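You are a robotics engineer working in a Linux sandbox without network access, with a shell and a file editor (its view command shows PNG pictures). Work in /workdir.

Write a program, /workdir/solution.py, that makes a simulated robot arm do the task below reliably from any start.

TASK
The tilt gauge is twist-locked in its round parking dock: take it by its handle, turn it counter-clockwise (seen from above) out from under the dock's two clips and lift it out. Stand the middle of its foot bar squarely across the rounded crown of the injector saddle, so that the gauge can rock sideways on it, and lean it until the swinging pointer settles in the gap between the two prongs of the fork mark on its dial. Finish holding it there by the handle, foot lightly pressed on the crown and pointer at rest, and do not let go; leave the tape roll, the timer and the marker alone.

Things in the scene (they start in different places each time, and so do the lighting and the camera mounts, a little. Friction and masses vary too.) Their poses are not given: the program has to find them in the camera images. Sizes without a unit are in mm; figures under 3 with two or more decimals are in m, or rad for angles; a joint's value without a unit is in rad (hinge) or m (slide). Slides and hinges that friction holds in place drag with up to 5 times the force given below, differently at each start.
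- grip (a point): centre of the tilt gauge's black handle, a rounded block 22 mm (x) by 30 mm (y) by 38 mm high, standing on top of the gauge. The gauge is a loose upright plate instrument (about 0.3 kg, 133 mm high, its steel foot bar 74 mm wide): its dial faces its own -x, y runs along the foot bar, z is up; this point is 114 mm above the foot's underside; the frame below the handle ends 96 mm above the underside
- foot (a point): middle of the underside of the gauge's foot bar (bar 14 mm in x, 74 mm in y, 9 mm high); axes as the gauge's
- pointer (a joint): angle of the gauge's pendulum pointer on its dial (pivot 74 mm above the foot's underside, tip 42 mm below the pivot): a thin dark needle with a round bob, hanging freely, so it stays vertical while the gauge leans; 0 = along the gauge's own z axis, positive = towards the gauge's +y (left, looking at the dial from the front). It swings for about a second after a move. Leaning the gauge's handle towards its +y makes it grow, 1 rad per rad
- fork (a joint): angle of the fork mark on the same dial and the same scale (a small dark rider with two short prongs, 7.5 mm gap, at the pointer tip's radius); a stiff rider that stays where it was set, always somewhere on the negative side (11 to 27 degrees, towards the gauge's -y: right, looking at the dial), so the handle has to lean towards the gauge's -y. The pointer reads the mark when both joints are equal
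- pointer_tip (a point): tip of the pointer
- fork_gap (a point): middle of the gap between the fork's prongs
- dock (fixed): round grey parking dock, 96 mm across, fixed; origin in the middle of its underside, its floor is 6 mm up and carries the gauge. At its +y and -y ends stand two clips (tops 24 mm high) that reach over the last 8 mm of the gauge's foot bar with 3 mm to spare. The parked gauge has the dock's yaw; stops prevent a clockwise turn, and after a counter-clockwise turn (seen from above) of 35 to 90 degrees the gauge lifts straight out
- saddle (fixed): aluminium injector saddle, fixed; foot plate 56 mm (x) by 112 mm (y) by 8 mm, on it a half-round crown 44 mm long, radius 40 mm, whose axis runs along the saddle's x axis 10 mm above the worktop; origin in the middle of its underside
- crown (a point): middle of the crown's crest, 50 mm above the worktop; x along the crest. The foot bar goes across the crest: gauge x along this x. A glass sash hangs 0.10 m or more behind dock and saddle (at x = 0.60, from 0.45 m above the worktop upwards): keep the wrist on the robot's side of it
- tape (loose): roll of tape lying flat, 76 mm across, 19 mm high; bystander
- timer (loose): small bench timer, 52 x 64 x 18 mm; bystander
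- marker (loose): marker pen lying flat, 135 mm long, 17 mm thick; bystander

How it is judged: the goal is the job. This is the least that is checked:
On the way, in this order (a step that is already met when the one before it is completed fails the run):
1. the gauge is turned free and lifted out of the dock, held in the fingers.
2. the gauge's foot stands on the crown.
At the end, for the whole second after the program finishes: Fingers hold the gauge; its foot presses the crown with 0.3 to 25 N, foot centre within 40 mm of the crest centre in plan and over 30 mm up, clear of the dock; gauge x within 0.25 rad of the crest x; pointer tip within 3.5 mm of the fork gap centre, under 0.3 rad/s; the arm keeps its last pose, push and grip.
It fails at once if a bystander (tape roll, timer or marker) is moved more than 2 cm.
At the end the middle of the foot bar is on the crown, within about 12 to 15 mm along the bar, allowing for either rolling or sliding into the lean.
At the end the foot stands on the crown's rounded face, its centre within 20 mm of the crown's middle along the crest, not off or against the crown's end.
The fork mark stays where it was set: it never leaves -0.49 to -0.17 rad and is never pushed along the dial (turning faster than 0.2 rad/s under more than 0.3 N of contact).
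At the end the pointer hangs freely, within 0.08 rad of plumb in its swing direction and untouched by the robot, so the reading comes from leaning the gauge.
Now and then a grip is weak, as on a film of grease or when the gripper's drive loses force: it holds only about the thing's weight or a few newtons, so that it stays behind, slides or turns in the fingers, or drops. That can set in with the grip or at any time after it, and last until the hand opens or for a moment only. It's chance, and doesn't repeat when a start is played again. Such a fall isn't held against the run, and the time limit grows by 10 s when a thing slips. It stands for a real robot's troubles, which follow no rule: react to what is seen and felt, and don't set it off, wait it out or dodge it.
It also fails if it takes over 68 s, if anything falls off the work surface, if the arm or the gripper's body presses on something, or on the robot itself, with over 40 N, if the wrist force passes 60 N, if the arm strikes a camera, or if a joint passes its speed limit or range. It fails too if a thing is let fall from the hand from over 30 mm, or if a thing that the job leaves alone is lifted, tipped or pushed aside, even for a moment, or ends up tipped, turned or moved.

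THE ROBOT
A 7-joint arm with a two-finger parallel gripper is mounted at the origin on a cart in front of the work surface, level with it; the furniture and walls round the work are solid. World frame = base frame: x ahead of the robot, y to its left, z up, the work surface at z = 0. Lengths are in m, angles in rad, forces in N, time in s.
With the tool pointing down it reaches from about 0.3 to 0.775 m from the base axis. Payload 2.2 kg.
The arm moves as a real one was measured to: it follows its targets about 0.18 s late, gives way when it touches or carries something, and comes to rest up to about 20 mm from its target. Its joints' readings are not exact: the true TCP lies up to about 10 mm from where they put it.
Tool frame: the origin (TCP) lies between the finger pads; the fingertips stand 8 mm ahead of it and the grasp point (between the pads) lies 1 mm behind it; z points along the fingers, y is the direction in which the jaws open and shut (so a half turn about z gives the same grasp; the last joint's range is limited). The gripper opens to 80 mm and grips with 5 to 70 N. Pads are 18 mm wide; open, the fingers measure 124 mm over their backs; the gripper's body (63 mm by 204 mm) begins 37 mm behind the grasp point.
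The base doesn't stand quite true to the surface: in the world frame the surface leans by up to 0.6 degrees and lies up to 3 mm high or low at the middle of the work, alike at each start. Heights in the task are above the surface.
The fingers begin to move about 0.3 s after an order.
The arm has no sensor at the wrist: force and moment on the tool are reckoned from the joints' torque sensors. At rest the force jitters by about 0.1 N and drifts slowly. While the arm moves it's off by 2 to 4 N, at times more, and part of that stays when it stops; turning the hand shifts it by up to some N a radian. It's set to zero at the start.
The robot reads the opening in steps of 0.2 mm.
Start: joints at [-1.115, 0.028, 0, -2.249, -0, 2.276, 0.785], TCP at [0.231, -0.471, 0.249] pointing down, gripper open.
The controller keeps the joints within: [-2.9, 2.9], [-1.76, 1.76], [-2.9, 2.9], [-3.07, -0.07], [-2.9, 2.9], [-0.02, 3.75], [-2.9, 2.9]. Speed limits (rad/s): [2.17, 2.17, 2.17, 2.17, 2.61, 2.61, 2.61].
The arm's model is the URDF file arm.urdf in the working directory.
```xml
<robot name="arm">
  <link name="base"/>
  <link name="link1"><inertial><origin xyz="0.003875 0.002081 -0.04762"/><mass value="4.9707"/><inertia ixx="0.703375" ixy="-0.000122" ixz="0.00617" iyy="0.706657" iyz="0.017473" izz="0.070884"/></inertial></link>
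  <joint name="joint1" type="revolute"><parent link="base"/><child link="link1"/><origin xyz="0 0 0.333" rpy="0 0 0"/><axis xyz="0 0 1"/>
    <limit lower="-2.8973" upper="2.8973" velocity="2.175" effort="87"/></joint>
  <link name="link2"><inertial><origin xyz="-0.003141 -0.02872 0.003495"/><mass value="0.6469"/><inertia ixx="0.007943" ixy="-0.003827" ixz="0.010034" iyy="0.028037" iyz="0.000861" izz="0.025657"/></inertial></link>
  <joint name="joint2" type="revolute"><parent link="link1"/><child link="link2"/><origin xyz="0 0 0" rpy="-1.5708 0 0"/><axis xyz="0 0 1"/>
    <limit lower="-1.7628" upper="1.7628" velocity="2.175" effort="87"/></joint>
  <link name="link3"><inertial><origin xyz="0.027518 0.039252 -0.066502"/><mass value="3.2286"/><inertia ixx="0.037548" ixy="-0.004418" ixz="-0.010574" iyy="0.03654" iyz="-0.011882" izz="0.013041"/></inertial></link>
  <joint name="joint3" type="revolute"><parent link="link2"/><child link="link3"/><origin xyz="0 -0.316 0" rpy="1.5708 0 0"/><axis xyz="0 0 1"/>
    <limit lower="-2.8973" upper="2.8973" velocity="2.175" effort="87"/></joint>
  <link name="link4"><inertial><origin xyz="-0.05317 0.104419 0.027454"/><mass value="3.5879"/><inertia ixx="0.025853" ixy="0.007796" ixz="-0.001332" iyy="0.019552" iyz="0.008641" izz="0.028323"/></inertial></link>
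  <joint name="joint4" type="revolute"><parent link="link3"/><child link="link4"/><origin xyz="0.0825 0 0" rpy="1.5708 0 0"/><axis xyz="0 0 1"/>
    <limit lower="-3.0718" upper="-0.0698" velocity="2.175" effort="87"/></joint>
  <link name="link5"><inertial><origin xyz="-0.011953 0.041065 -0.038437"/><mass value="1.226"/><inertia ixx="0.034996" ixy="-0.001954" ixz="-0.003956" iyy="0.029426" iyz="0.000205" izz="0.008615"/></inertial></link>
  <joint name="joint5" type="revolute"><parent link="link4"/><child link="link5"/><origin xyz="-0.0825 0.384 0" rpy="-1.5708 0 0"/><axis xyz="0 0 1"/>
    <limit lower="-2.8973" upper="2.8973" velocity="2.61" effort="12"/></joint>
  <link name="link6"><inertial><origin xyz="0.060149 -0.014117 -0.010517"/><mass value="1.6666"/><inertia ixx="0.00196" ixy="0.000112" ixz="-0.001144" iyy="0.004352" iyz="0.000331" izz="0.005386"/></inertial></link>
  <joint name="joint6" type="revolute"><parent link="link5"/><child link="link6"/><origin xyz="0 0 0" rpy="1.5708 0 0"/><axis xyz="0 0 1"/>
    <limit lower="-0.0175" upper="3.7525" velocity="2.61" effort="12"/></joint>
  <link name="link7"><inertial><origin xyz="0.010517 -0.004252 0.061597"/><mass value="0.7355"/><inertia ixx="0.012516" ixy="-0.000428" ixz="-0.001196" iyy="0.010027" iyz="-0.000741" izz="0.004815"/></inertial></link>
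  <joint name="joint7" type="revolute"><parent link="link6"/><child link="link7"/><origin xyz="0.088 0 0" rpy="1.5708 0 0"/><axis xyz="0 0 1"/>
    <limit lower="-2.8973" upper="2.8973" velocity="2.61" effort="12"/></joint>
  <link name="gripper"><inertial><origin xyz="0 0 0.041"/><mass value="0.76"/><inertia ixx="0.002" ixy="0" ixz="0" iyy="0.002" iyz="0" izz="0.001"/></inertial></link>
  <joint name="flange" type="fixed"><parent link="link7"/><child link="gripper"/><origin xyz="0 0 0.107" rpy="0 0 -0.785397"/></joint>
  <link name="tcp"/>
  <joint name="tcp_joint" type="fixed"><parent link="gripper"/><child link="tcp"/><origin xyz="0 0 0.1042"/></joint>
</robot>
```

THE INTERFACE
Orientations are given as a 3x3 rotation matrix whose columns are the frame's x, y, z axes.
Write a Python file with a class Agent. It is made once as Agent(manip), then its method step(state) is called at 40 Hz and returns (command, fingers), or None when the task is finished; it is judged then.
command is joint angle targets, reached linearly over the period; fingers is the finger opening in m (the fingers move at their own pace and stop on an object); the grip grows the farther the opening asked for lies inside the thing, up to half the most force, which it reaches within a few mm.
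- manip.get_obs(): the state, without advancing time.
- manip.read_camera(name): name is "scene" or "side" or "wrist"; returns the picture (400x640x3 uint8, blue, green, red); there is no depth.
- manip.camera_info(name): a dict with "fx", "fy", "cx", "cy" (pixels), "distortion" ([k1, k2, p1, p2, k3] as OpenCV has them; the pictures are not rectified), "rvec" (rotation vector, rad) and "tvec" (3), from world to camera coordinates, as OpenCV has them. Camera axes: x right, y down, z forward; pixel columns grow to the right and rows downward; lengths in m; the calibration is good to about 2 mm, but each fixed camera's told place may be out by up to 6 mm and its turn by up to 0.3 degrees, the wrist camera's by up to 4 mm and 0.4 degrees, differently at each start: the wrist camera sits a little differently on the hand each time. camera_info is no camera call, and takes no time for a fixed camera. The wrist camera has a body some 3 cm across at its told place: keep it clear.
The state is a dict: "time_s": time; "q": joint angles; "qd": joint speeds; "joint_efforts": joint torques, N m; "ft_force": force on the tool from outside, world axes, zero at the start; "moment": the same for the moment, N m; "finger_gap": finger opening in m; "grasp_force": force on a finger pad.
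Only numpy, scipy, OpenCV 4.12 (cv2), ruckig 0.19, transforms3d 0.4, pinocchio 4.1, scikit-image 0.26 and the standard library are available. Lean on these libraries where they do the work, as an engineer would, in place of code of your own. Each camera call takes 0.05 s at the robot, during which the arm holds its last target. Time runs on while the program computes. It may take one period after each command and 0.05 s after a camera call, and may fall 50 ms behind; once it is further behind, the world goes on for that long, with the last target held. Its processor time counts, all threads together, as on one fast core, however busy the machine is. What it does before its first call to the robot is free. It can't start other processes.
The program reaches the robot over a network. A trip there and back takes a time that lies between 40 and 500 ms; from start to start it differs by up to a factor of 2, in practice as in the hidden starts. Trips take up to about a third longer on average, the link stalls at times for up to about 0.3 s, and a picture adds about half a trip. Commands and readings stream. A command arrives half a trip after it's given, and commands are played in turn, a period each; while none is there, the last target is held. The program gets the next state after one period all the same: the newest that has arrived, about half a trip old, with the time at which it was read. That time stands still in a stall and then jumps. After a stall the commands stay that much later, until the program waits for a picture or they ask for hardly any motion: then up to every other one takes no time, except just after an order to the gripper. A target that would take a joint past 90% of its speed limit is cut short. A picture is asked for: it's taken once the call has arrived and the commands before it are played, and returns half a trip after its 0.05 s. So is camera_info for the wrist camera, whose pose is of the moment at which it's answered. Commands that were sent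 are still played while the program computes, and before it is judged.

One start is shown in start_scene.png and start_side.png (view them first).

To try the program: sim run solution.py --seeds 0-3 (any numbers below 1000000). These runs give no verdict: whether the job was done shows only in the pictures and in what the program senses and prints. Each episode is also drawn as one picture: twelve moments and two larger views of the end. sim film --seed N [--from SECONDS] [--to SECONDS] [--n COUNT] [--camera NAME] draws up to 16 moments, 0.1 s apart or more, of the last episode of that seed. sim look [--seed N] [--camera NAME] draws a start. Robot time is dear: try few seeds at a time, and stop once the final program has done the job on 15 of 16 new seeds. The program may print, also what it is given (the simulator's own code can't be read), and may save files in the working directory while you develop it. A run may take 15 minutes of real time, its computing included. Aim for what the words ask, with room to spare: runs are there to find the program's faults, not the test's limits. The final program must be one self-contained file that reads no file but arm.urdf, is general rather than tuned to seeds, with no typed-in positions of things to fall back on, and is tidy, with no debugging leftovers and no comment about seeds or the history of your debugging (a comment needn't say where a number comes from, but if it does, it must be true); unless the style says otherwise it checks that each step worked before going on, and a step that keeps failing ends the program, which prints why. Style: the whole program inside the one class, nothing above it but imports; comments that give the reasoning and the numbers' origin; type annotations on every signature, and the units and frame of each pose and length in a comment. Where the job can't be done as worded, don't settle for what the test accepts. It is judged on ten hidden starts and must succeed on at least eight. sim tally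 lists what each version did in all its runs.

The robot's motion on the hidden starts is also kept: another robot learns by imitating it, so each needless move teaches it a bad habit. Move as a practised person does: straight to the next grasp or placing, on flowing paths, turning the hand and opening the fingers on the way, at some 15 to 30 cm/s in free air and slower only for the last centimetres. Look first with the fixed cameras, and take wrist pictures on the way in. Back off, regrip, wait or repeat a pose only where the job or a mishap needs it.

View /workdir/start_scene.png

View /workdir/start_side.png

```bash
cd /workdir; ls -la; sim --help; sim run --help; sim look --help; sim film --help; nproc; python -V
```

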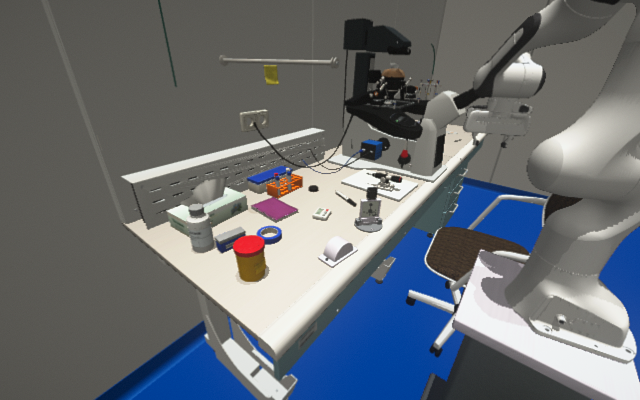

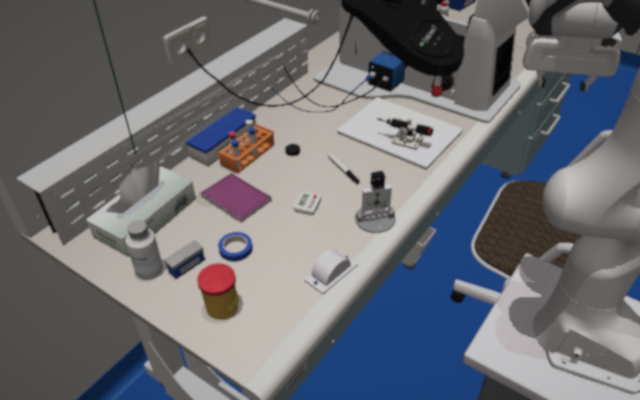

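```text
total 644
drwxr-xr-x  3 agent agent   4096 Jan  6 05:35 .
drwxr-xr-x 23 root  root    4096 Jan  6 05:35 ..
-rw-r--r--  1 agent agent   3571 Jan  1  1970 arm.urdf
drwxr-xr-x  2 agent agent   4096 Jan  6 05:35 pics
-rw-r--r--  1 agent agent 357559 Jan  1  1970 start_scene.png
-rw-r--r--  1 agent agent 281973 Jan  1  1970 start_side.png
usage: sim [-h] {run,look,film,tally} ...

positional arguments:
  {run,look,film,tally}

options:
  -h, --help            show this help message and exit
usage: sim run [-h] [--seeds SEEDS] [--film] program

positional arguments:
  program

options:
  -h, --help     show this help message and exit
  --seeds SEEDS
  --film
usage: sim look [-h] [--seed SEED] [--camera CAMERA]

options:
  -h, --help       show this help message and exit
  --seed SEED
  --camera CAMERA
usage: sim film [-h] [--seed SEED] [--from START] [--to STOP] [--n N]
                [--camera CAMERA]

options:
  -h, --help       show this help message and exit
  --seed SEED
  --from START
  --to STOP
  --n N
  --camera CAMERA
4
Python 3.13.15
```

```bash
cd /workdir; ls pics; for s in 0 1 2 3; do sim look --seed $s; done; sim look --seed 0 --camera wrist; ls pics; sim tally
```

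```text
picture: /workdir/pics/look_1.png
picture: /workdir/pics/look_2.png
picture: /workdir/pics/look_3.png
picture: /workdir/pics/look_4.png
picture: /workdir/pics/look_5.png
look_1.png
look_2.png
look_3.png
look_4.png
look_5.png
no runs yet
```

```bash
cd /workdir; python -c "
import cv2,numpy as np
ims=[cv2.imread(f'pics/look_{i}.png') for i in range(1,6)]
print([i.shape for i in ims])
cv2.imwrite('m.png',np.vstack([np.hstack(ims[:2]),np.hstack(ims[2:4])]))"
```

View /workdir/m.png

View /workdir/pics/look_5.png

```text
[(400, 640, 3), (400, 640, 3), (400, 640, 3), (400, 640, 3), (400, 640, 3)]
```

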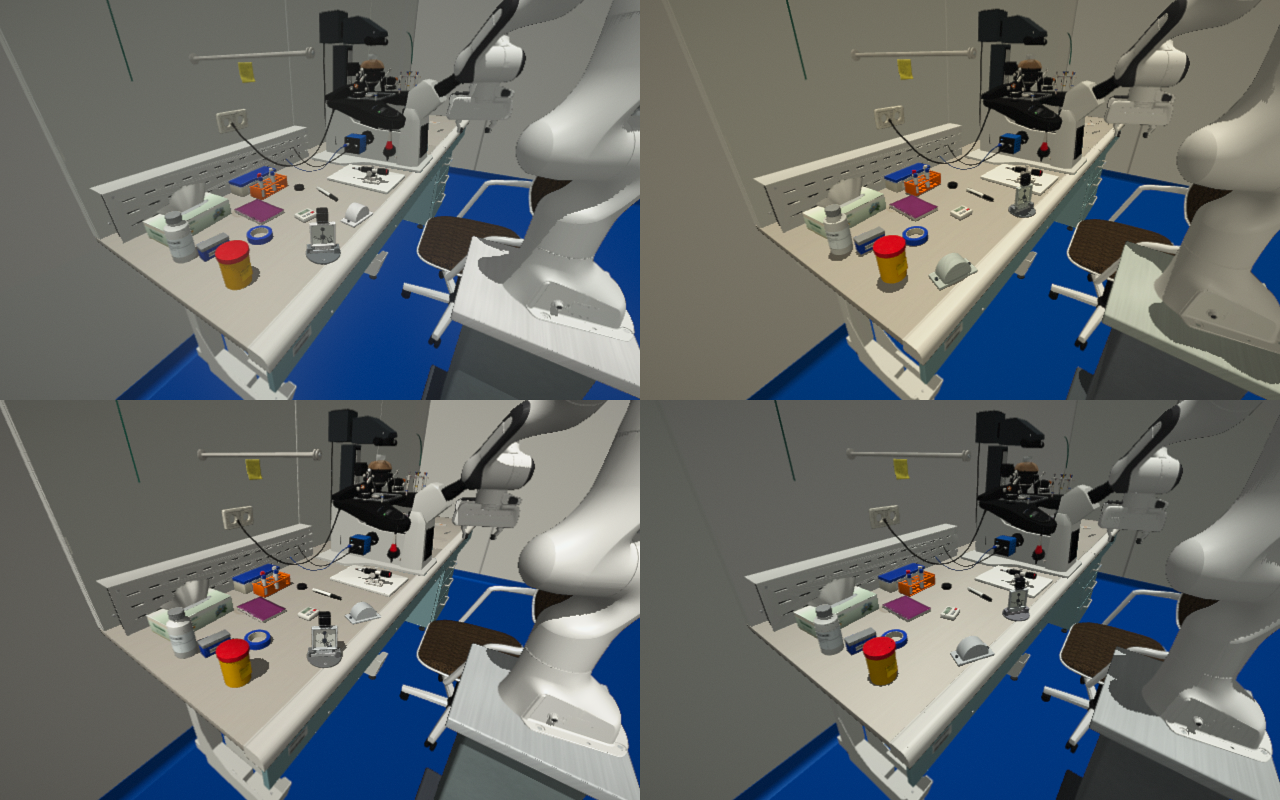

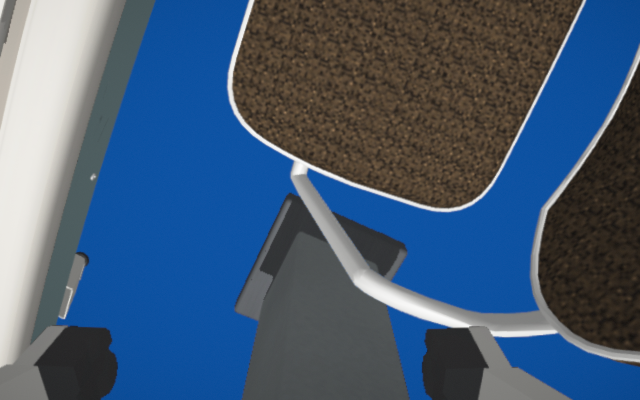

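```bash
cd /workdir; mkdir -p data; cat > snap.py <<'E'
import numpy as np, pickle, time, os
class Agent:
    def __init__(s, m):
        s.m=m
    def step(s, st):
        d={'st':st}
        for n in ('scene','side','wrist'):
            d[n]=(s.m.read_camera(n), s.m.camera_info(n))
            print(n, s.m.get_obs()['time_s'], d[n][1])
        print(st)
        pickle.dump(d,open(f'data/snap_{time.time_ns()}.pkl','wb'))
        return None
E
time sim run snap.py --seeds 0-1; ls data pics
```

```text
seed 0: ran (1.92 s)
  peaks (forces smoothed over 0.04 s; joint_speed as a share of its limit): {'wrist_N': 0.05, 'joint_speed': 0.0}
  printed:
    scene 0.1417 {'fx': 269.45043519607185, 'fy': 269.45043519607185, 'cx': 321.6409833170453, 'cy': 197.53933142400714, 'distortion': array([-0.00520011,  0.        ,  0.        ,  0.        ,  0.        ]), 'rvec': array([ 0.68079008, -2.35075776,  1.418173  ]), 'tvec': array([0.48124875, 0.21225619, 0.61300084])}
    side 0.3167 {'fx': 589.4266391089486, 'fy': 589.4266391089486, 'cx': 316.702075064735, 'cy': 199.85599684086404, 'distortion': array([-0.02534329,  0.        ,  0.        ,  0.        ,  0.        ]), 'rvec': array([ 0.81403763, -2.50893916,  1.14176941]), 'tvec': array([0.47443401, 0.28368651, 1.1430173 ])}
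    wrist 0.575 {'fx': 436.37980213313654, 'fy': 436.37980213313654, 'cx': 318.32786715304496, 'cy': 196.18728399303632, 'distortion': array([-0.0863481,  0.       ,  0.       ,  0.       ,  0.       ]), 'rvec': array([-0.68287303,  2.94503308,  0.50642212]), 'tvec': array([-0.01519469,  0.45058021,  0.51100241])}
    {'time_s': 0.0, 'q': array([-1.11512271e+00,  2.78072288e-02,  1.43356245e-04, -2.25178544e+00,
           -2.21437333e-07,  2.27634389e+00,  7.85442924e-01]), 'qd': array([-0.00150933, -0.00098506, -0.00129356, -0.00066657,  0.00068674,
            0.00296122,  0.00028084]), 'joint_efforts': array([  0.0437311 , -29.37742207,   0.15587338,  21.3519433 ,
             0.47128882,   2.41361175,   0.06490006]), 'ft_force': array([0., 0., 0.]), 'moment': array([-0.00405327, -0.00262181, -0.00609676]), 'grasp_force': 0.0, 'finger_gap': 0.080456}
seed 1: ran (2.15 s)
  peaks (forces smoothed over 0.04 s; joint_speed as a share of its limit): {'wrist_N': 0.05, 'joint_speed': 0.0}
  printed:
    scene 0.175 {'fx': 269.45043519607185, 'fy': 269.45043519607185, 'cx': 321.6409833170453, 'cy': 197.53933142400714, 'distortion': array([-0.00520011,  0.        ,  0.        ,  0.        ,  0.        ]), 'rvec': array([ 0.75108634, -2.32914632,  1.40279006]), 'tvec': array([0.51781858, 0.22651477, 0.60353264])}
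    side 0.425 {'fx': 589.4266391089486, 'fy': 589.4266391089486, 'cx': 316.702075064735, 'cy': 199.85599684086404, 'distortion': array([-0.02534329,  0.        ,  0.        ,  0.        ,  0.        ]), 'rvec': array([ 0.80199828, -2.53874398,  1.13056873]), 'tvec': array([0.47271329, 0.28054727, 1.16729949])}
    wrist 0.7917 {'fx': 436.37980213313654, 'fy': 436.37980213313654, 'cx': 318.32786715304496, 'cy': 196.18728399303632, 'distortion': array([-0.0863481,  0.       ,  0.       ,  0.       ,  0.       ]), 'rvec': array([-0.68287334,  2.94503292,  0.50642223]), 'tvec': array([-0.01519253,  0.45058103,  0.51100003])}
    {'time_s': 0.0, 'q': array([-1.11509528e+00,  2.78323614e-02,  1.05111324e-04, -2.25181273e+00,
            7.52544816e-06,  2.27641643e+00,  7.85388719e-01]), 'qd': array([-0.00128749, -0.00042167,  0.00160075,  0.00064581,  0.00087717,
            0.00180971,  0.00071546]), 'joint_efforts': array([  0.05174202, -29.31781321,   0.18452954,  21.42290099,
             0.52438765,   2.43650574,   0.06396675]), 'ft_force': array([0., 0., 0.]), 'moment': array([ 0.00601635, -0.01376513,  0.00407255]), 'grasp_force': 0.0, 'finger_gap': 0.080456}
2 run
data:
snap_1799214927973458823.pkl
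snap_1799214928060181880.pkl

pics:
look_1.png
look_2.png
look_3.png
look_4.png
look_5.png

real	0m4.067s
user	0m0.023s
sys	0m0.014s
```

```bash
cd /workdir; cat > util.py <<'E'
import numpy as np, cv2, pickle, glob, pinocchio as pin
np.set_printoptions(precision=4,suppress=True,linewidth=160)
M=pin.buildModelFromUrdf('arm.urdf'); D=M.createData(); F=M.getFrameId('tcp')
def fk(q):
    pin.framesForwardKinematics(M,D,np.array(q)); return D.oMf[F].homogeneous.copy()
def camT(i):
    T=np.eye(4); T[:3,:3]=cv2.Rodrigues(i['rvec'])[0]; T[:3,3]=i['tvec']; return np.linalg.inv(T)
def K(i): return np.array([[i['fx'],0,i['cx']],[0,i['fy'],i['cy']],[0,0,1]])
def proj(i,P): return cv2.projectPoints(np.array(P,float).reshape(-1,3),i['rvec'],i['tvec'],K(i),i['distortion'])[0].reshape(-1,2)
def back(i,uv,z):
    n=cv2.undistortPoints(np.array(uv,float).reshape(-1,1,2),K(i),i['distortion']).ravel(); T=camT(i); d=T[:3,:3]@[n[0],n[1],1]
    return T[:3,3]+d*(z-T[2,3])/d[2]
E
sed -i '/print/d' snap.py; sim run snap.py --seeds 2-11 | grep -c ran
python -c "
from util import *
fs=sorted(glob.glob('data/snap*'))
import os
for k,f in enumerate(fs): os.rename(f,f'data/s{k}.pkl')
d=pickle.load(open('data/s0.pkl','rb'))
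print(fk(d['st']['q']));print(np.linalg.inv(fk(d['st']['q']))@camT(d['wrist'][1]))
print(camT(d['scene'][1]),camT(d['side'][1]))
ims=[pickle.load(open(f'data/s{k}.pkl','rb'))['side'][0][100:360,220:520] for k in range(12)]
m=np.vstack([np.hstack(ims[i:i+4]) for i in (0,4,8)])
cv2.imwrite('m.png',cv2.resize(m,None,fx=1.6,fy=1.6,interpolation=cv2.INTER_CUBIC))
for k in range(4):
  d=pickle.load(open(f'data/s{k}.pkl','rb'));print((np.linalg.inv(fk(d['st']['q']))@camT(d['wrist'][1]))[:3,3])
"
```

View /workdir/m.png

```text
10
[[ 0.4402 -0.8979 -0.0014  0.2306]
 [-0.8979 -0.4402  0.0029 -0.4703]
 [-0.0032 -0.     -1.      0.2478]
 [ 0.      0.      0.      1.    ]]
[[-0.0001 -0.9437 -0.3309  0.0713]
 [ 1.     -0.     -0.0003  0.0154]
 [ 0.0003 -0.3309  0.9437 -0.0836]
 [ 0.      0.      0.      1.    ]]
[[-0.8384 -0.2359  0.4914  0.1523]
 [-0.5447  0.3964 -0.739   0.631 ]
 [-0.0204 -0.8872 -0.4609  0.4807]
 [ 0.      0.      0.      1.    ]] [[-0.8069 -0.3807  0.4517 -0.0254]
 [-0.5906  0.5324 -0.6064  0.8223]
 [-0.0096 -0.756  -0.6545  0.9671]
 [ 0.      0.      0.      1.    ]]
[ 0.0713  0.0154 -0.0836]
[ 0.0713  0.0154 -0.0836]
[ 0.0713  0.0154 -0.0836]
[ 0.0713  0.0154 -0.0836]
```

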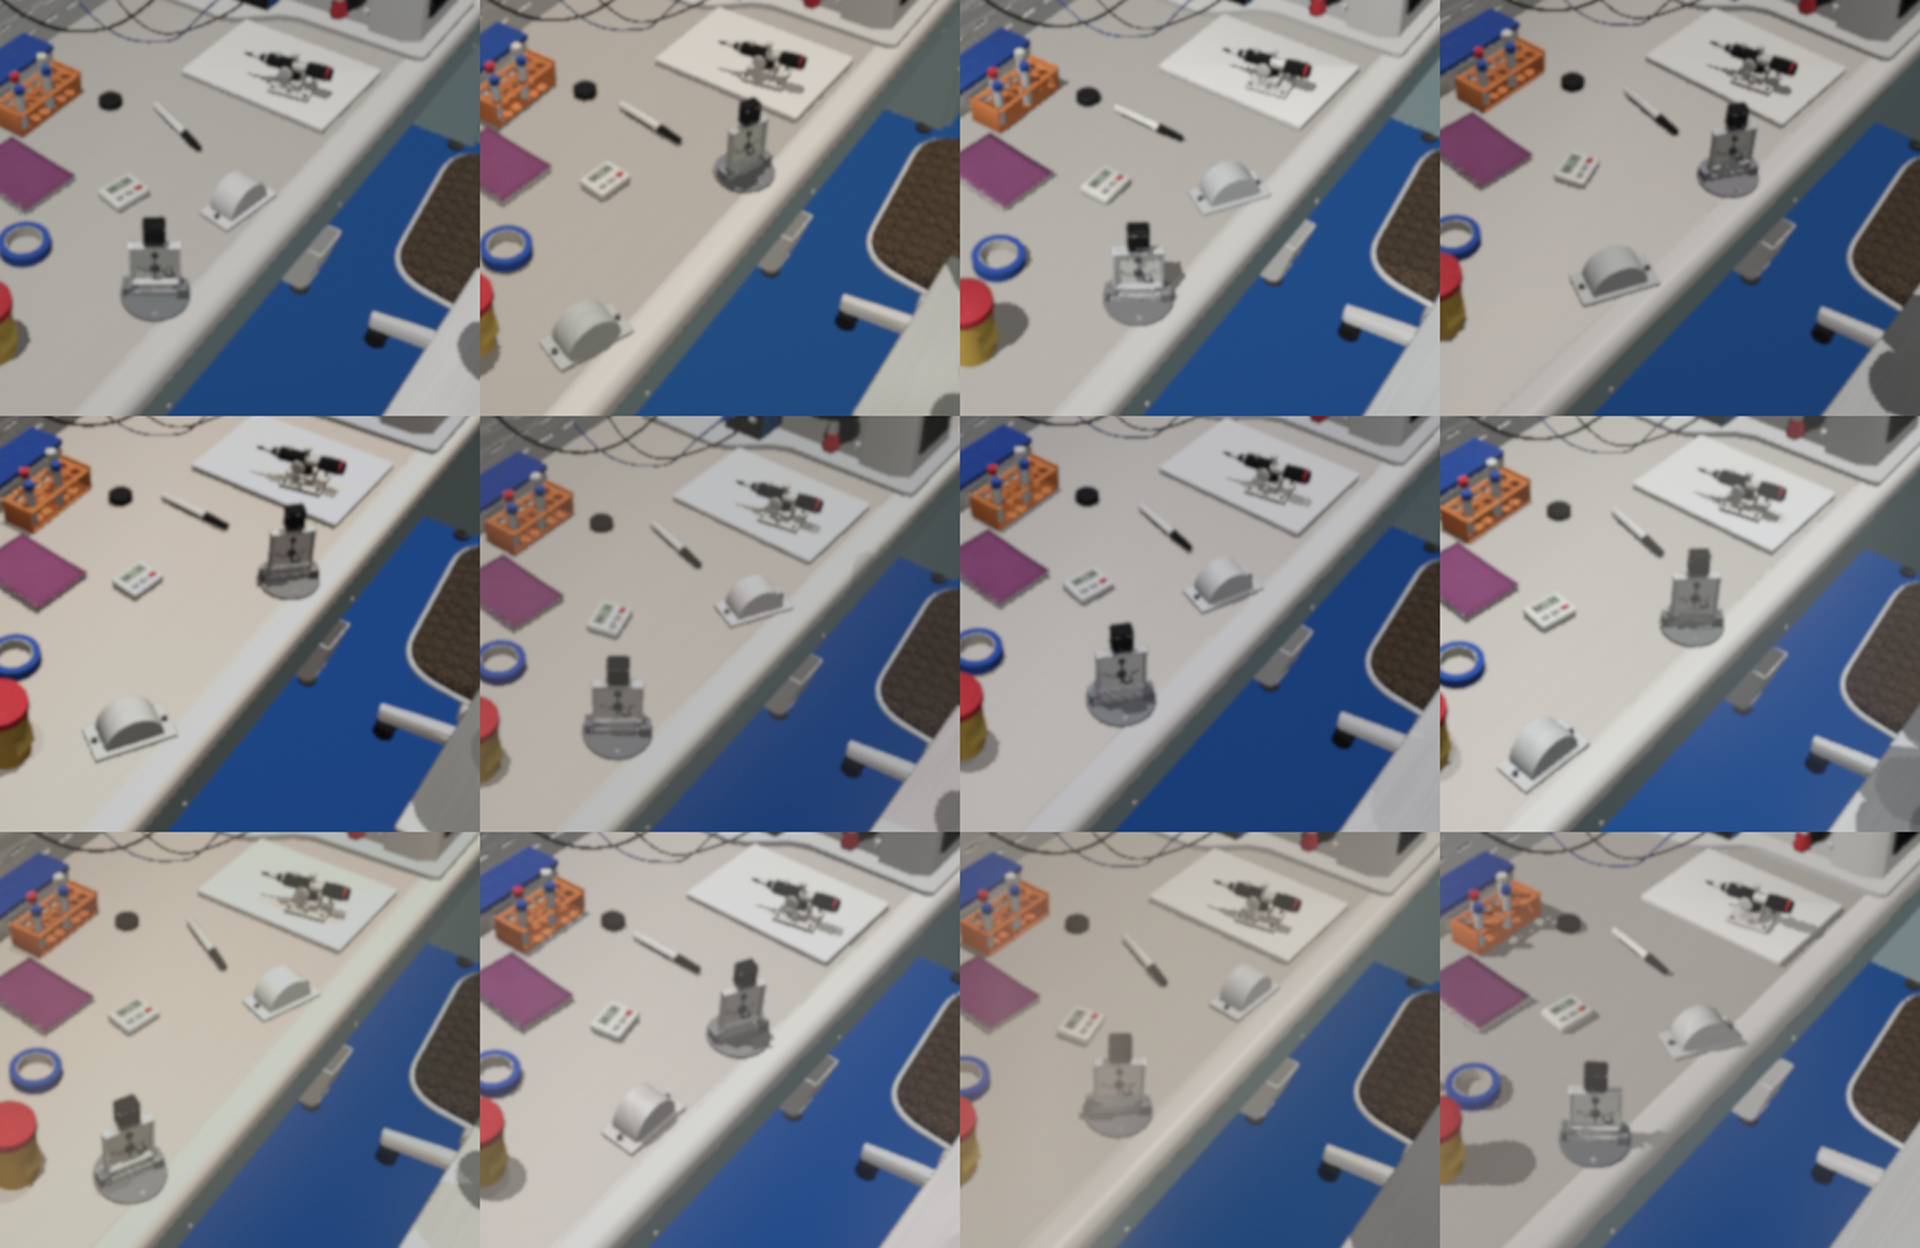

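```bash
cd /workdir; python -c "
from util import *
out=[]
for k in range(12):
  d=pickle.load(open(f'data/s{k}.pkl','rb')); im,i=d['side']
  X,Y=np.meshgrid(np.arange(.65,.35,-.001),np.arange(.35,-.25,-.001),indexing='ij')
  uv=proj(i,np.stack([X,Y,0*X+.007],-1)).reshape(*X.shape,2).astype('f4')
  o=cv2.remap(im,uv,None,cv2.INTER_CUBIC)[:300,:600]
  o[50::100,::4]=(0,0,255);o[::4,50::100]=(0,0,255)
  out.append(o)
cv2.imwrite('m.png',np.vstack([np.hstack(out[i:i+3]) for i in (0,3,6,9)]))
"
```

View /workdir/m.png

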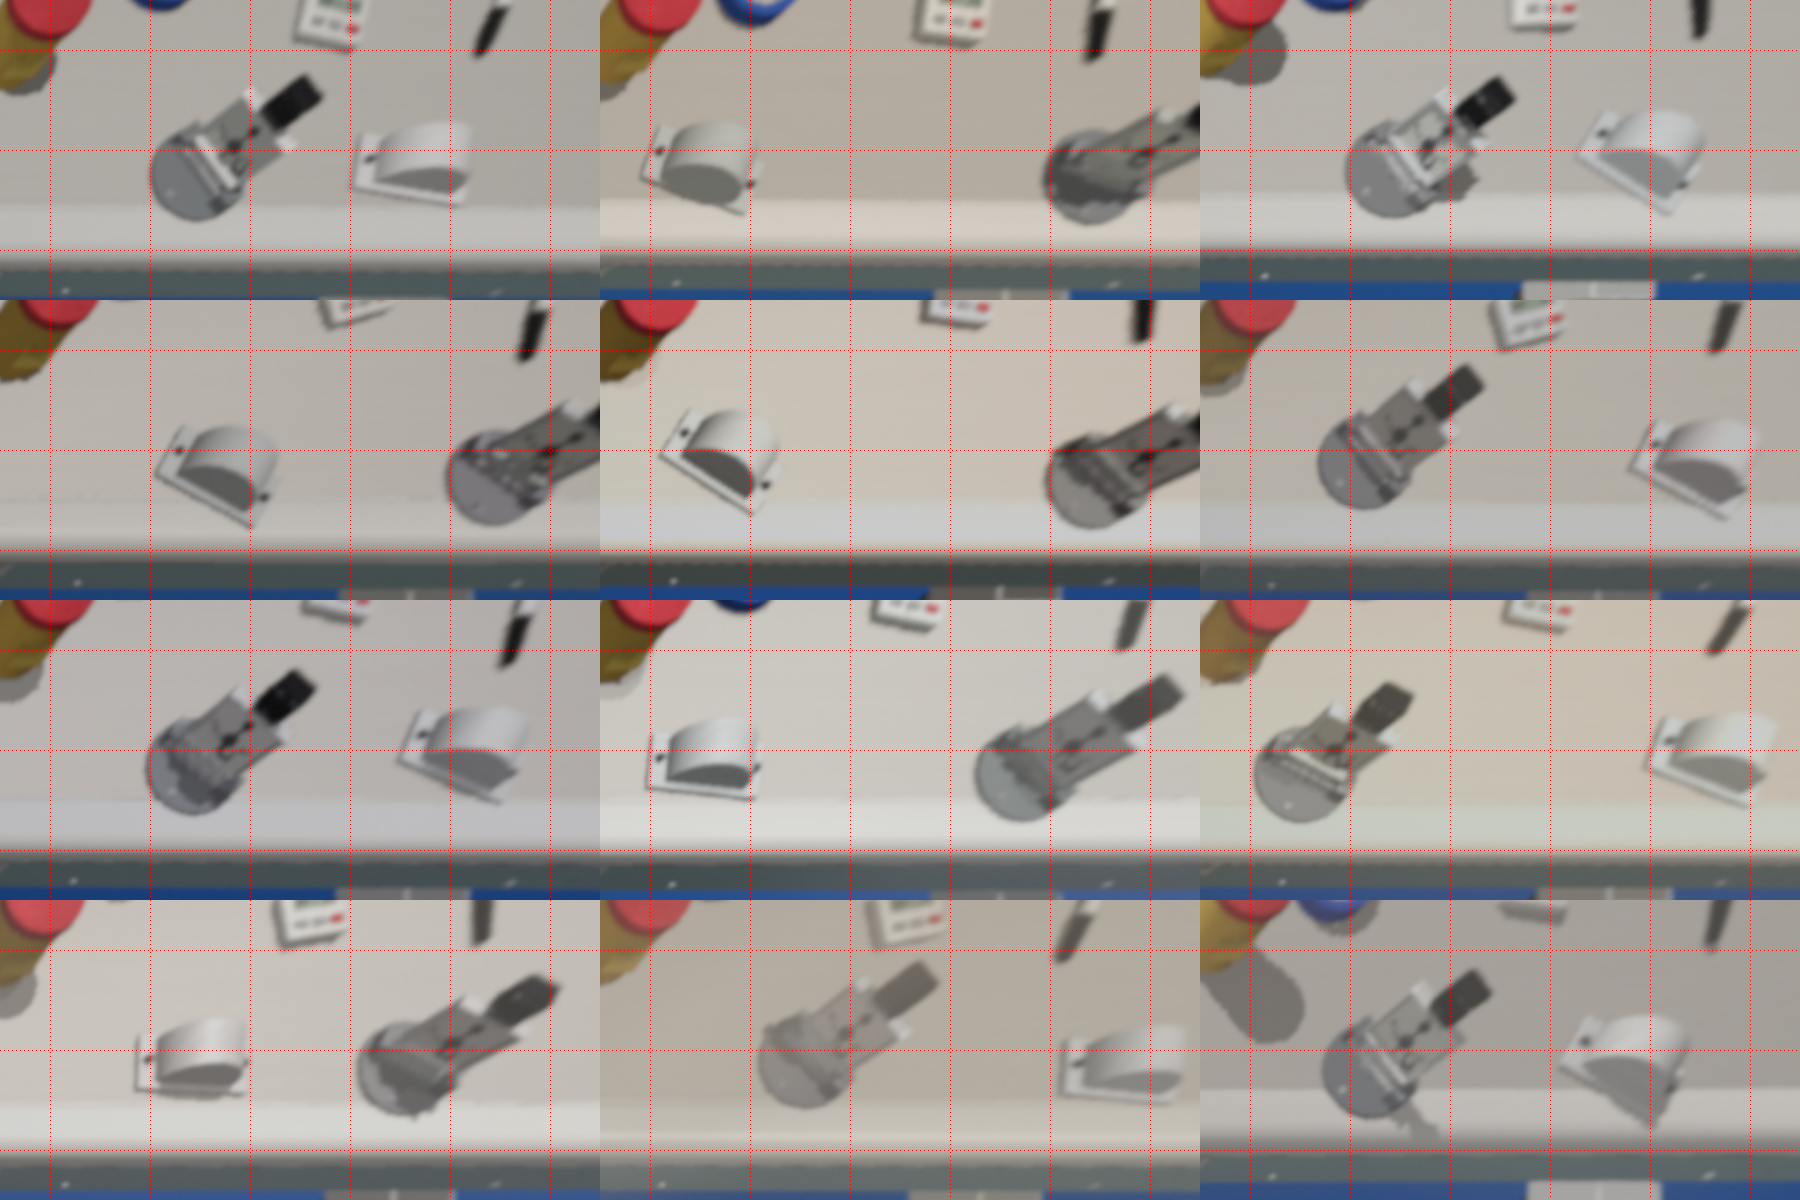

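```bash
cd /workdir; cat > explore.py <<'E'
import numpy as np, pickle, pinocchio as pin
from scipy.spatial.transform import Rotation as Ro
class Agent:
    def __init__(s, m):
        s.m=m; s.M=pin.buildModelFromUrdf('arm.urdf'); s.D=s.M.createData(); s.F=s.M.getFrameId('tcp'); s.g=s.run(); s.log=[]; s.pics=[]
    def ik(s,p,R,q):
        q=q.copy()
        for _ in range(200):
            pin.framesForwardKinematics(s.M,s.D,q); T=s.D.oMf[s.F]
            e=np.r_[p-T.translation,pin.log3(R@T.rotation.T)]
            J=pin.computeFrameJacobian(s.M,s.D,q,s.F,pin.LOCAL_WORLD_ALIGNED); J[:,2]=0
            q+=.5*np.linalg.pinv(J)@e
            if abs(e).max()<1e-6:break
        return q
    def go(s,p,yaw,pitch,T):
        R=Ro.from_euler('ZY',[yaw,180-pitch],degrees=True).as_matrix()
        g=s.ik(np.array(p),R,np.array([0,0,0,-2.2,0,2.2,-1.5])); q0=s.q.copy(); n=int(T*40)
        for i in range(n+40):
            u=min(1,(i+1)/n); s.q=q0+(g-q0)*(10*u**3-15*u**4+6*u**5); yield
        s.pics.append((s.m.read_camera('wrist'),s.m.camera_info('wrist'),s.m.get_obs()))
    def run(s):
        s.q=s.st['q'].copy()
        c=np.array([.475,.152,0]); a=np.radians(-52); x=np.array([np.cos(a),np.sin(a),0]); z=np.array([0,0,1.])
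        yield from s.go([.45,-.062,.22],-30,0,2.5)
        yield from s.go([.47,-.062,.12],-10,0,1)
        yield from s.go([.45,.03,.24],-50,0,1.2)
        yield from s.go(c+.2*z-.03*x,-52,0,1.2)
        yield from s.go(c+.16*z,-52,0,1)
        yield from s.go(c+.17*z-.03*x,-52,25,1)
        yield from s.go(c+.135*z-.06*x,-52,42,1.2)
        yield from s.go(c+.19*z-[.04,0,0],-10,25,1.5)
        pickle.dump((s.pics,s.log),open('data/ex.pkl','wb'))
    def step(s, st):
        s.st=st
        try: next(s.g)
        except StopIteration: return None
        s.log.append((st,s.q.copy()))
        return s.q,.08
E
sim run explore.py --seeds 0; python -c "
from util import *
p,l=pickle.load(open('data/ex.pkl','rb'))
ims=[a[0] for a in p]
cv2.imwrite('m.png',np.vstack([np.hstack(ims[i:i+2]) for i in (0,2,4,6)]))
for st,q in l[::8]: print(round(st['time_s'],2),(st['q']-q)*1000//1,((fk(st['q'])-fk(q))[:3,3]*1000).round(1),st['ft_force'].round(1))
for a in p: print((np.linalg.inv(fk(a[2]['q']))@camT(a[1]))[:3].ravel())
"
```

View /workdir/m.png

```text
seed 0: ran (22.08 s)
  peaks (forces smoothed over 0.04 s; joint_speed as a share of its limit): {'wrist_N': 1.19, 'joint_speed': 0.77}
seed 0 drawn, picture: /workdir/pics/film_13_0.png
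1 run
0.0 [-1.  0.  0.  0.  0. -1.  0.] [-0. -0.  0.] [0. 0. 0.]
0.16 [-7.  0. -1.  1. -1. -1. 17.] [-2.8 -1.8  0.1] [-0.2  0.   0.2]
0.36 [-37.   5.  -1.   7.   0.  -5. 103.] [-16.2 -10.   -0.1] [-0.5 -0.9  0.1]
0.56 [-86.  15.   0.  22.   0. -13. 242.] [-36.2 -26.2   0.6] [-1.6 -0.8 -0.4]
0.76 [-137.   30.    0.   42.    0.  -24.  391.] [-53.  -46.8   0.8] [-1.9 -0.1 -1. ]
0.96 [-180.   49.    2.   65.    0.  -34.  522.] [-59.7 -69.2  -0.1] [-2.6 -0.6 -0.4]
1.16 [-207.   66.    3.   82.    0.  -37.  611.] [-54.3 -88.   -1.6] [-4.  -1.9 -0.2]
1.36 [-214.   72.    5.   88.    0.  -39.  644.] [-39.9 -96.3  -1.6] [-5.1 -3.1 -0.2]
1.56 [-199.   70.    6.   86.   -1.  -38.  615.] [-22.3 -92.   -1.5] [-5.2 -4.8 -0.6]
1.75 [-172.   66.    7.   77.    0.  -35.  542.] [ -8.2 -79.2  -2.2] [-2.8 -5.7 -1.7]
1.96 [-120.   56.    7.   61.   -1.  -29.  395.] [  1.2 -54.   -3.8] [-1.6 -6.4 -0.9]
2.16 [-70.  46.   7.  44.   0. -23. 247.] [  4.1 -29.7  -5.3] [-0.7 -6.5 -1.7]
2.36 [-28.  37.   7.  29.   0. -18. 116.] [ 3.7 -9.7 -6.6] [-0.5 -7.  -1.6]
2.56 [ -8.  32.   7.  21.  -1. -15.  44.] [ 2.8 -0.3 -7.1] [ 0.4 -7.4 -1. ]
2.76 [ -6.  31.   7.  20.   0. -14.  25.] [ 2.4  0.6 -7.2] [ 0.7 -7.9 -1.2]
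2.96 [ -6.  31.   7.  20.   0. -14.  22.] [ 2.4  0.6 -7.2] [ 0.8 -7.7 -1.2]
3.16 [ -6.  31.   7.  20.  -1. -14.  22.] [ 2.4  0.6 -7.2] [ 0.8 -7.8 -1.3]
3.36 [ -6.  31.   7.  20.   0. -14.  21.] [ 2.4  0.6 -7.2] [ 0.8 -7.8 -1.2]
3.83 [ -6.  26.   7.  19.   0. -18.  27.] [ 2.   0.6 -5.7] [ 0.7 -7.9 -1.2]
4.03 [ -7. -25.   7.  15.   0. -64.  88.] [-3.5  0.9 11.9] [ 0.7 -7.6 -1. ]
4.23 [  -9. -121.    7.   -2.   -1. -134.  174.] [-11.7   1.   43.6] [ 1.2 -7.5 -0.1]
4.43 [ -11. -163.    7.  -21.    0. -147.  190.] [-12.9   0.5  55.6] [ 0.6 -6.6 -0.4]
4.63 [-10. -98.   7. -24.   0. -80. 118.] [-9.5  0.5 30.4] [ 0.5 -6.8 -0.5]
4.83 [ -9. -20.   7. -24.   0. -12.  44.] [-10.    1.3   0.3] [ 1.2 -6.8 -1.8]
5.03 [ -8.  -1.   7. -19.   0.   0.  24.] [-9.3  1.5 -5.9] [ 0.8 -6.6 -0.8]
5.23 [ -8.  -1.   7. -15.   0.   0.  21.] [-7.3  1.5 -4.6] [ 0.9 -7.  -0.6]
5.43 [ -8.  -1.   7. -15.  -1.   0.  21.] [-7.2  1.5 -4.5] [ 0.8 -6.9 -0.9]
5.63 [ -8.  -1.   7. -15.  -1.   0.  21.] [-7.1  1.5 -4.5] [ 0.7 -7.  -0.8]
6.1 [ -9.   2.   7. -15.   0.   3.  12.] [-7.2  0.6 -5.7] [ 0.8 -6.8 -0.7]
6.31 [-32.  40.   7. -13.  -1.  40. -93.] [ -7.7 -10.3 -20.1] [ 0.6 -7.  -1. ]
6.51 [ -77.  123.    7.   -6.    0.  120. -301.] [ -3.5 -32.  -49.4] [ 0.5 -7.8 -1. ]
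6.71 [-101.  184.    7.    5.    0.  171. -412.] [  7.2 -43.3 -69.2] [ 1.5 -6.7 -1.9]
6.91 [ -81.  165.    7.   12.    0.  145. -357.] [ 15.1 -33.5 -58.9] [ 0.2 -6.7  0.1]
7.11 [ -39.   91.    7.   13.    0.   74. -186.] [ 12.5 -13.4 -29.7] [-1.1 -6.5  0. ]
7.31 [-11.  34.   7.  13.  -1.  22. -55.] [ 7.2 -0.8 -7.8] [-0.1 -7.5 -0.5]
7.51 [ -8.  23.   7.  10.   0.  15. -25.] [ 5.2  0.2 -5.1] [-0.2 -8.  -1. ]
7.71 [ -8.  23.   7.   7.  -1.  15. -21.] [ 4.1  0.1 -6.3] [ 0.2 -7.7 -1.2]
7.91 [ -8.  23.   7.   7.   0.  15. -21.] [ 4.   0.1 -6.3] [ 0.4 -7.7 -1.2]
8.11 [ -8.  23.   7.   7.   0.  15. -21.] [ 4.   0.1 -6.3] [ 0.5 -7.6 -1.3]
8.57 [-11.  21.   7.   6.  -1.  14. -24.] [ 3.7 -1.2 -6. ] [ 0.4 -7.6 -1.1]
8.78 [-46.   0.   7.  -5.  -1.   3. -63.] [  0.5 -17.5  -1.7] [ 0.6 -7.6 -1.2]
8.97 [-112.  -47.    7.  -28.    0.  -20. -133.] [ -4.8 -49.2   8. ] [ 0.  -9.5 -0.7]
9.18 [-145.  -93.    7.  -56.    0.  -44. -169.] [ -9.2 -67.4  16.7] [-0.9 -8.4  0.3]
9.38 [-120.  -95.    7.  -66.   -1.  -34. -144.] [ -8.5 -57.8  15.4] [-0.3 -7.4 -0.6]
9.57 [-58. -55.   7. -47.  -1. -15. -77.] [ -7.9 -28.2   6. ] [-1.5 -7.3 -0.6]
9.78 [-17. -20.   7. -29.   0.  -3. -32.] [-8.5 -7.8 -2.2] [-1.3 -8.7 -0.6]
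9.97 [ -9. -10.   7. -22.   0.  -1. -22.] [-7.7 -3.6 -3.8] [-1.1 -9.3  0.3]
10.18 [-10. -10.   7. -21.  -1.  -1. -22.] [-7.1 -3.4 -3.4] [-1.  -8.9  0.5]
10.37 [-10. -10.   7. -21.   0.  -1. -22.] [-7.1 -3.4 -3.4] [-1.3 -8.9  0.5]
10.57 [-10. -10.   7. -21.   0.  -1. -22.] [-7.1 -3.4 -3.4] [-1.2 -9.   0.4]
11.04 [ -9. -12.   7. -21.   0.  -2. -21.] [-7.5 -3.1 -2.7] [-1.2 -8.8  0.4]
11.24 [  2. -32.   7. -23.  -1. -20. -10.] [-11.2   1.    4.4] [-1.  -8.8  0.2]
11.44 [ 22. -65.   6. -28.   0. -47.  10.] [-17.    8.9  16.7] [-1.3 -8.5  0.5]
11.64 [ 33. -75.   3. -32.   0. -50.  28.] [-18.7  12.5  20. ] [-1.7 -7.6  0.7]
11.84 [ 21. -49.   3. -31.   0. -26.  35.] [-15.1   7.5   9.7] [-0.7 -8.2 -0.8]
12.04 [  7. -17.   2. -25.   0.  -4.  26.] [-10.7   1.8  -1.4] [-0.4 -8.2 -1.3]
12.24 [  5.  -8.   2. -21.   0.  -1.  25.] [-9.1  1.1 -3.7] [-0.5 -7.9 -1. ]
12.44 [  5.  -8.   2. -19.   0.  -1.  24.] [-8.5  1.4 -3.2] [-0.9 -7.3 -0.8]
12.64 [  5.  -8.   2. -19.  -1.  -1.  25.] [-8.4  1.4 -3.2] [-0.8 -7.5 -0.6]
12.83 [  5.  -8.   2. -19.   0.  -1.  24.] [-8.5  1.4 -3.2] [-0.7 -7.6 -0.7]
13.32 [  2.  -8.   2. -18.  11.   0.  13.] [-7.9  1.  -3.2] [-0.6 -7.7 -0.7]
13.52 [ -23.    1.    2.   -9.  146.    7. -123.] [-2.6 -3.1 -3.7] [-0.7 -7.5 -0.6]
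13.71 [ -70.   17.    2.    8.  351.   20. -359.] [  5.7 -12.6  -6.3] [-0.2 -8.9 -0.8]
13.92 [ -81.   32.    2.   24.  366.   33. -388.] [  9.5 -14.7  -9.8] [-1.  -8.1  0.3]
14.12 [ -42.   38.    2.   24.  202.   30. -216.] [  6.   -4.  -11.9] [-1.5 -7.1  0.8]
14.32 [ -9.  38.   2.  18.  51.  24. -56.] [  2.7   4.7 -11.9] [-2.1 -7.1  1. ]
14.52 [ -5.  35.   2.  16.  24.  22. -28.] [  2.9   5.1 -10.5] [-1.5 -8.1  1. ]
14.72 [ -5.  33.   2.  16.  23.  21. -28.] [ 3.2  5.  -9.5] [-1.5 -8.   0.8]
14.92 [ -5.  33.   2.  16.  23.  21. -28.] [ 3.2  5.  -9.5] [-1.4 -8.1  0.6]
15.11 [ -5.  33.   2.  16.  23.  21. -28.] [ 3.2  5.  -9.5] [-1.4 -8.   0.5]
15.6 [ -7.  31.   2.  16.  27.  22. -32.] [ 3.5  4.7 -9. ] [-1.6 -8.3  0.8]
15.8 [-26.  17.   2.  11.  67.  45. -84.] [ 6.9  1.8 -3.7] [-1.6 -8.   0.6]
16.0 [ -65.  -16.    2.    0.  132.   84. -174.] [12.  -5.6  6.3] [-1.2 -7.6  1. ]
16.2 [ -85.  -51.    2.  -18.  167.  103. -223.] [  9.9 -10.2  13.5] [-1.1 -8.   1.4]
16.4 [ -71.  -55.    2.  -27.  143.   92. -190.] [ 2.1 -9.1  9.9] [-2.2 -7.7  1.6]
16.6 [ -38.  -34.    2.  -30.   81.   61. -104.] [-5.9 -5.6  0.7] [-1.3 -6.6  1.1]
16.8 [-19. -18.   2. -27.  38.  38. -49.] [-7.7 -3.5 -3.2] [-1.4 -6.8  0.9]
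17.0 [-11. -12.   2. -23.  21.  28. -28.] [-7.3 -2.3 -3.9] [-1.2 -7.4  1.2]
17.2 [-11. -12.   2. -21.  20.  26. -27.] [-6.8 -2.1 -3.5] [-1.2 -7.4  1.5]
17.4 [-11. -12.   2. -21.  20.  26. -27.] [-6.7 -2.1 -3.4] [-1.4 -7.4  1.4]
17.6 [-11. -12.   2. -21.  20.  26. -27.] [-6.6 -2.1 -3.4] [-1.3 -7.6  1.2]
18.07 [ -9. -10.   2. -20.  19.  23. -21.] [-6.6 -1.8 -3.5] [-1.3 -7.3  1.4]
18.27 [ 13.  10.   2.  -1.   6. -18.  53.] [-5.8  1.8 -4.8] [-1.3 -7.3  1.2]
18.47 [  68.   59.    2.   44.  -28. -118.  231.] [-4.2 10.  -9.5] [-1.2 -7.6  1.3]
18.67 [ 121.  127.    2.  106.  -74. -207.  391.] [  1.8  21.  -21.3] [-1.6 -6.2  0.8]
18.87 [ 128.  164.    2.  138.  -89. -227.  439.] [  6.8  22.6 -33.7] [ 0.2 -7.6  0.9]
19.07 [ 103.  148.    1.  126.  -78. -189.  373.] [  8.7  18.5 -33.9] [ 1.1 -8.   0.9]
19.27 [  59.  102.    0.   85.  -55. -112.  233.] [  7.8  11.6 -24. ] [ 1.2 -6.7  0.7]
19.47 [ 19.  55.   0.  42. -33. -40.  98.] [  5.5   4.8 -12.6] [ 1.2 -6.9  0.7]
19.67 [  7.  34.   0.  23. -26. -15.  48.] [ 2.9  2.8 -8.2] [ 1.9 -5.7  1.3]
19.87 [  7.  31.   0.  20. -26. -13.  43.] [ 2.1  3.  -8.1] [ 2.1 -6.   1.4]
20.07 [  7.  32.   0.  20. -26. -13.  42.] [ 2.1  2.9 -8.1] [ 2.2 -5.8  1.3]
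20.26 [  7.  32.   0.  20. -26. -13.  42.] [ 2.   3.  -8.1] [ 2.2 -5.6  1.4]
[-0.0002 -0.9437 -0.3309  0.0713  1.     -0.0001 -0.0003  0.0154  0.0002 -0.3309  0.9437 -0.0836]
[-0.0002 -0.9436 -0.331   0.0713  1.     -0.0001 -0.0003  0.0154  0.0003 -0.331   0.9436 -0.0836]
[-0.0001 -0.9437 -0.3309  0.0713  1.      0.     -0.0003  0.0154  0.0003 -0.3309  0.9437 -0.0836]
[-0.0002 -0.9436 -0.331   0.0713  1.     -0.0001 -0.0003  0.0154  0.0002 -0.331   0.9436 -0.0836]
[-0.0001 -0.9436 -0.3309  0.0713  1.     -0.     -0.0003  0.0154  0.0003 -0.3309  0.9436 -0.0836]
[-0.0002 -0.9437 -0.3309  0.0713  1.     -0.0001 -0.0004  0.0154  0.0003 -0.3309  0.9437 -0.0836]
[-0.0002 -0.9436 -0.331   0.0713  1.     -0.0001 -0.0003  0.0154  0.0003 -0.331   0.9436 -0.0836]
[-0.0001 -0.9436 -0.3309  0.0713  1.     -0.     -0.0003  0.0154  0.0003 -0.3309  0.9436 -0.0836]
```

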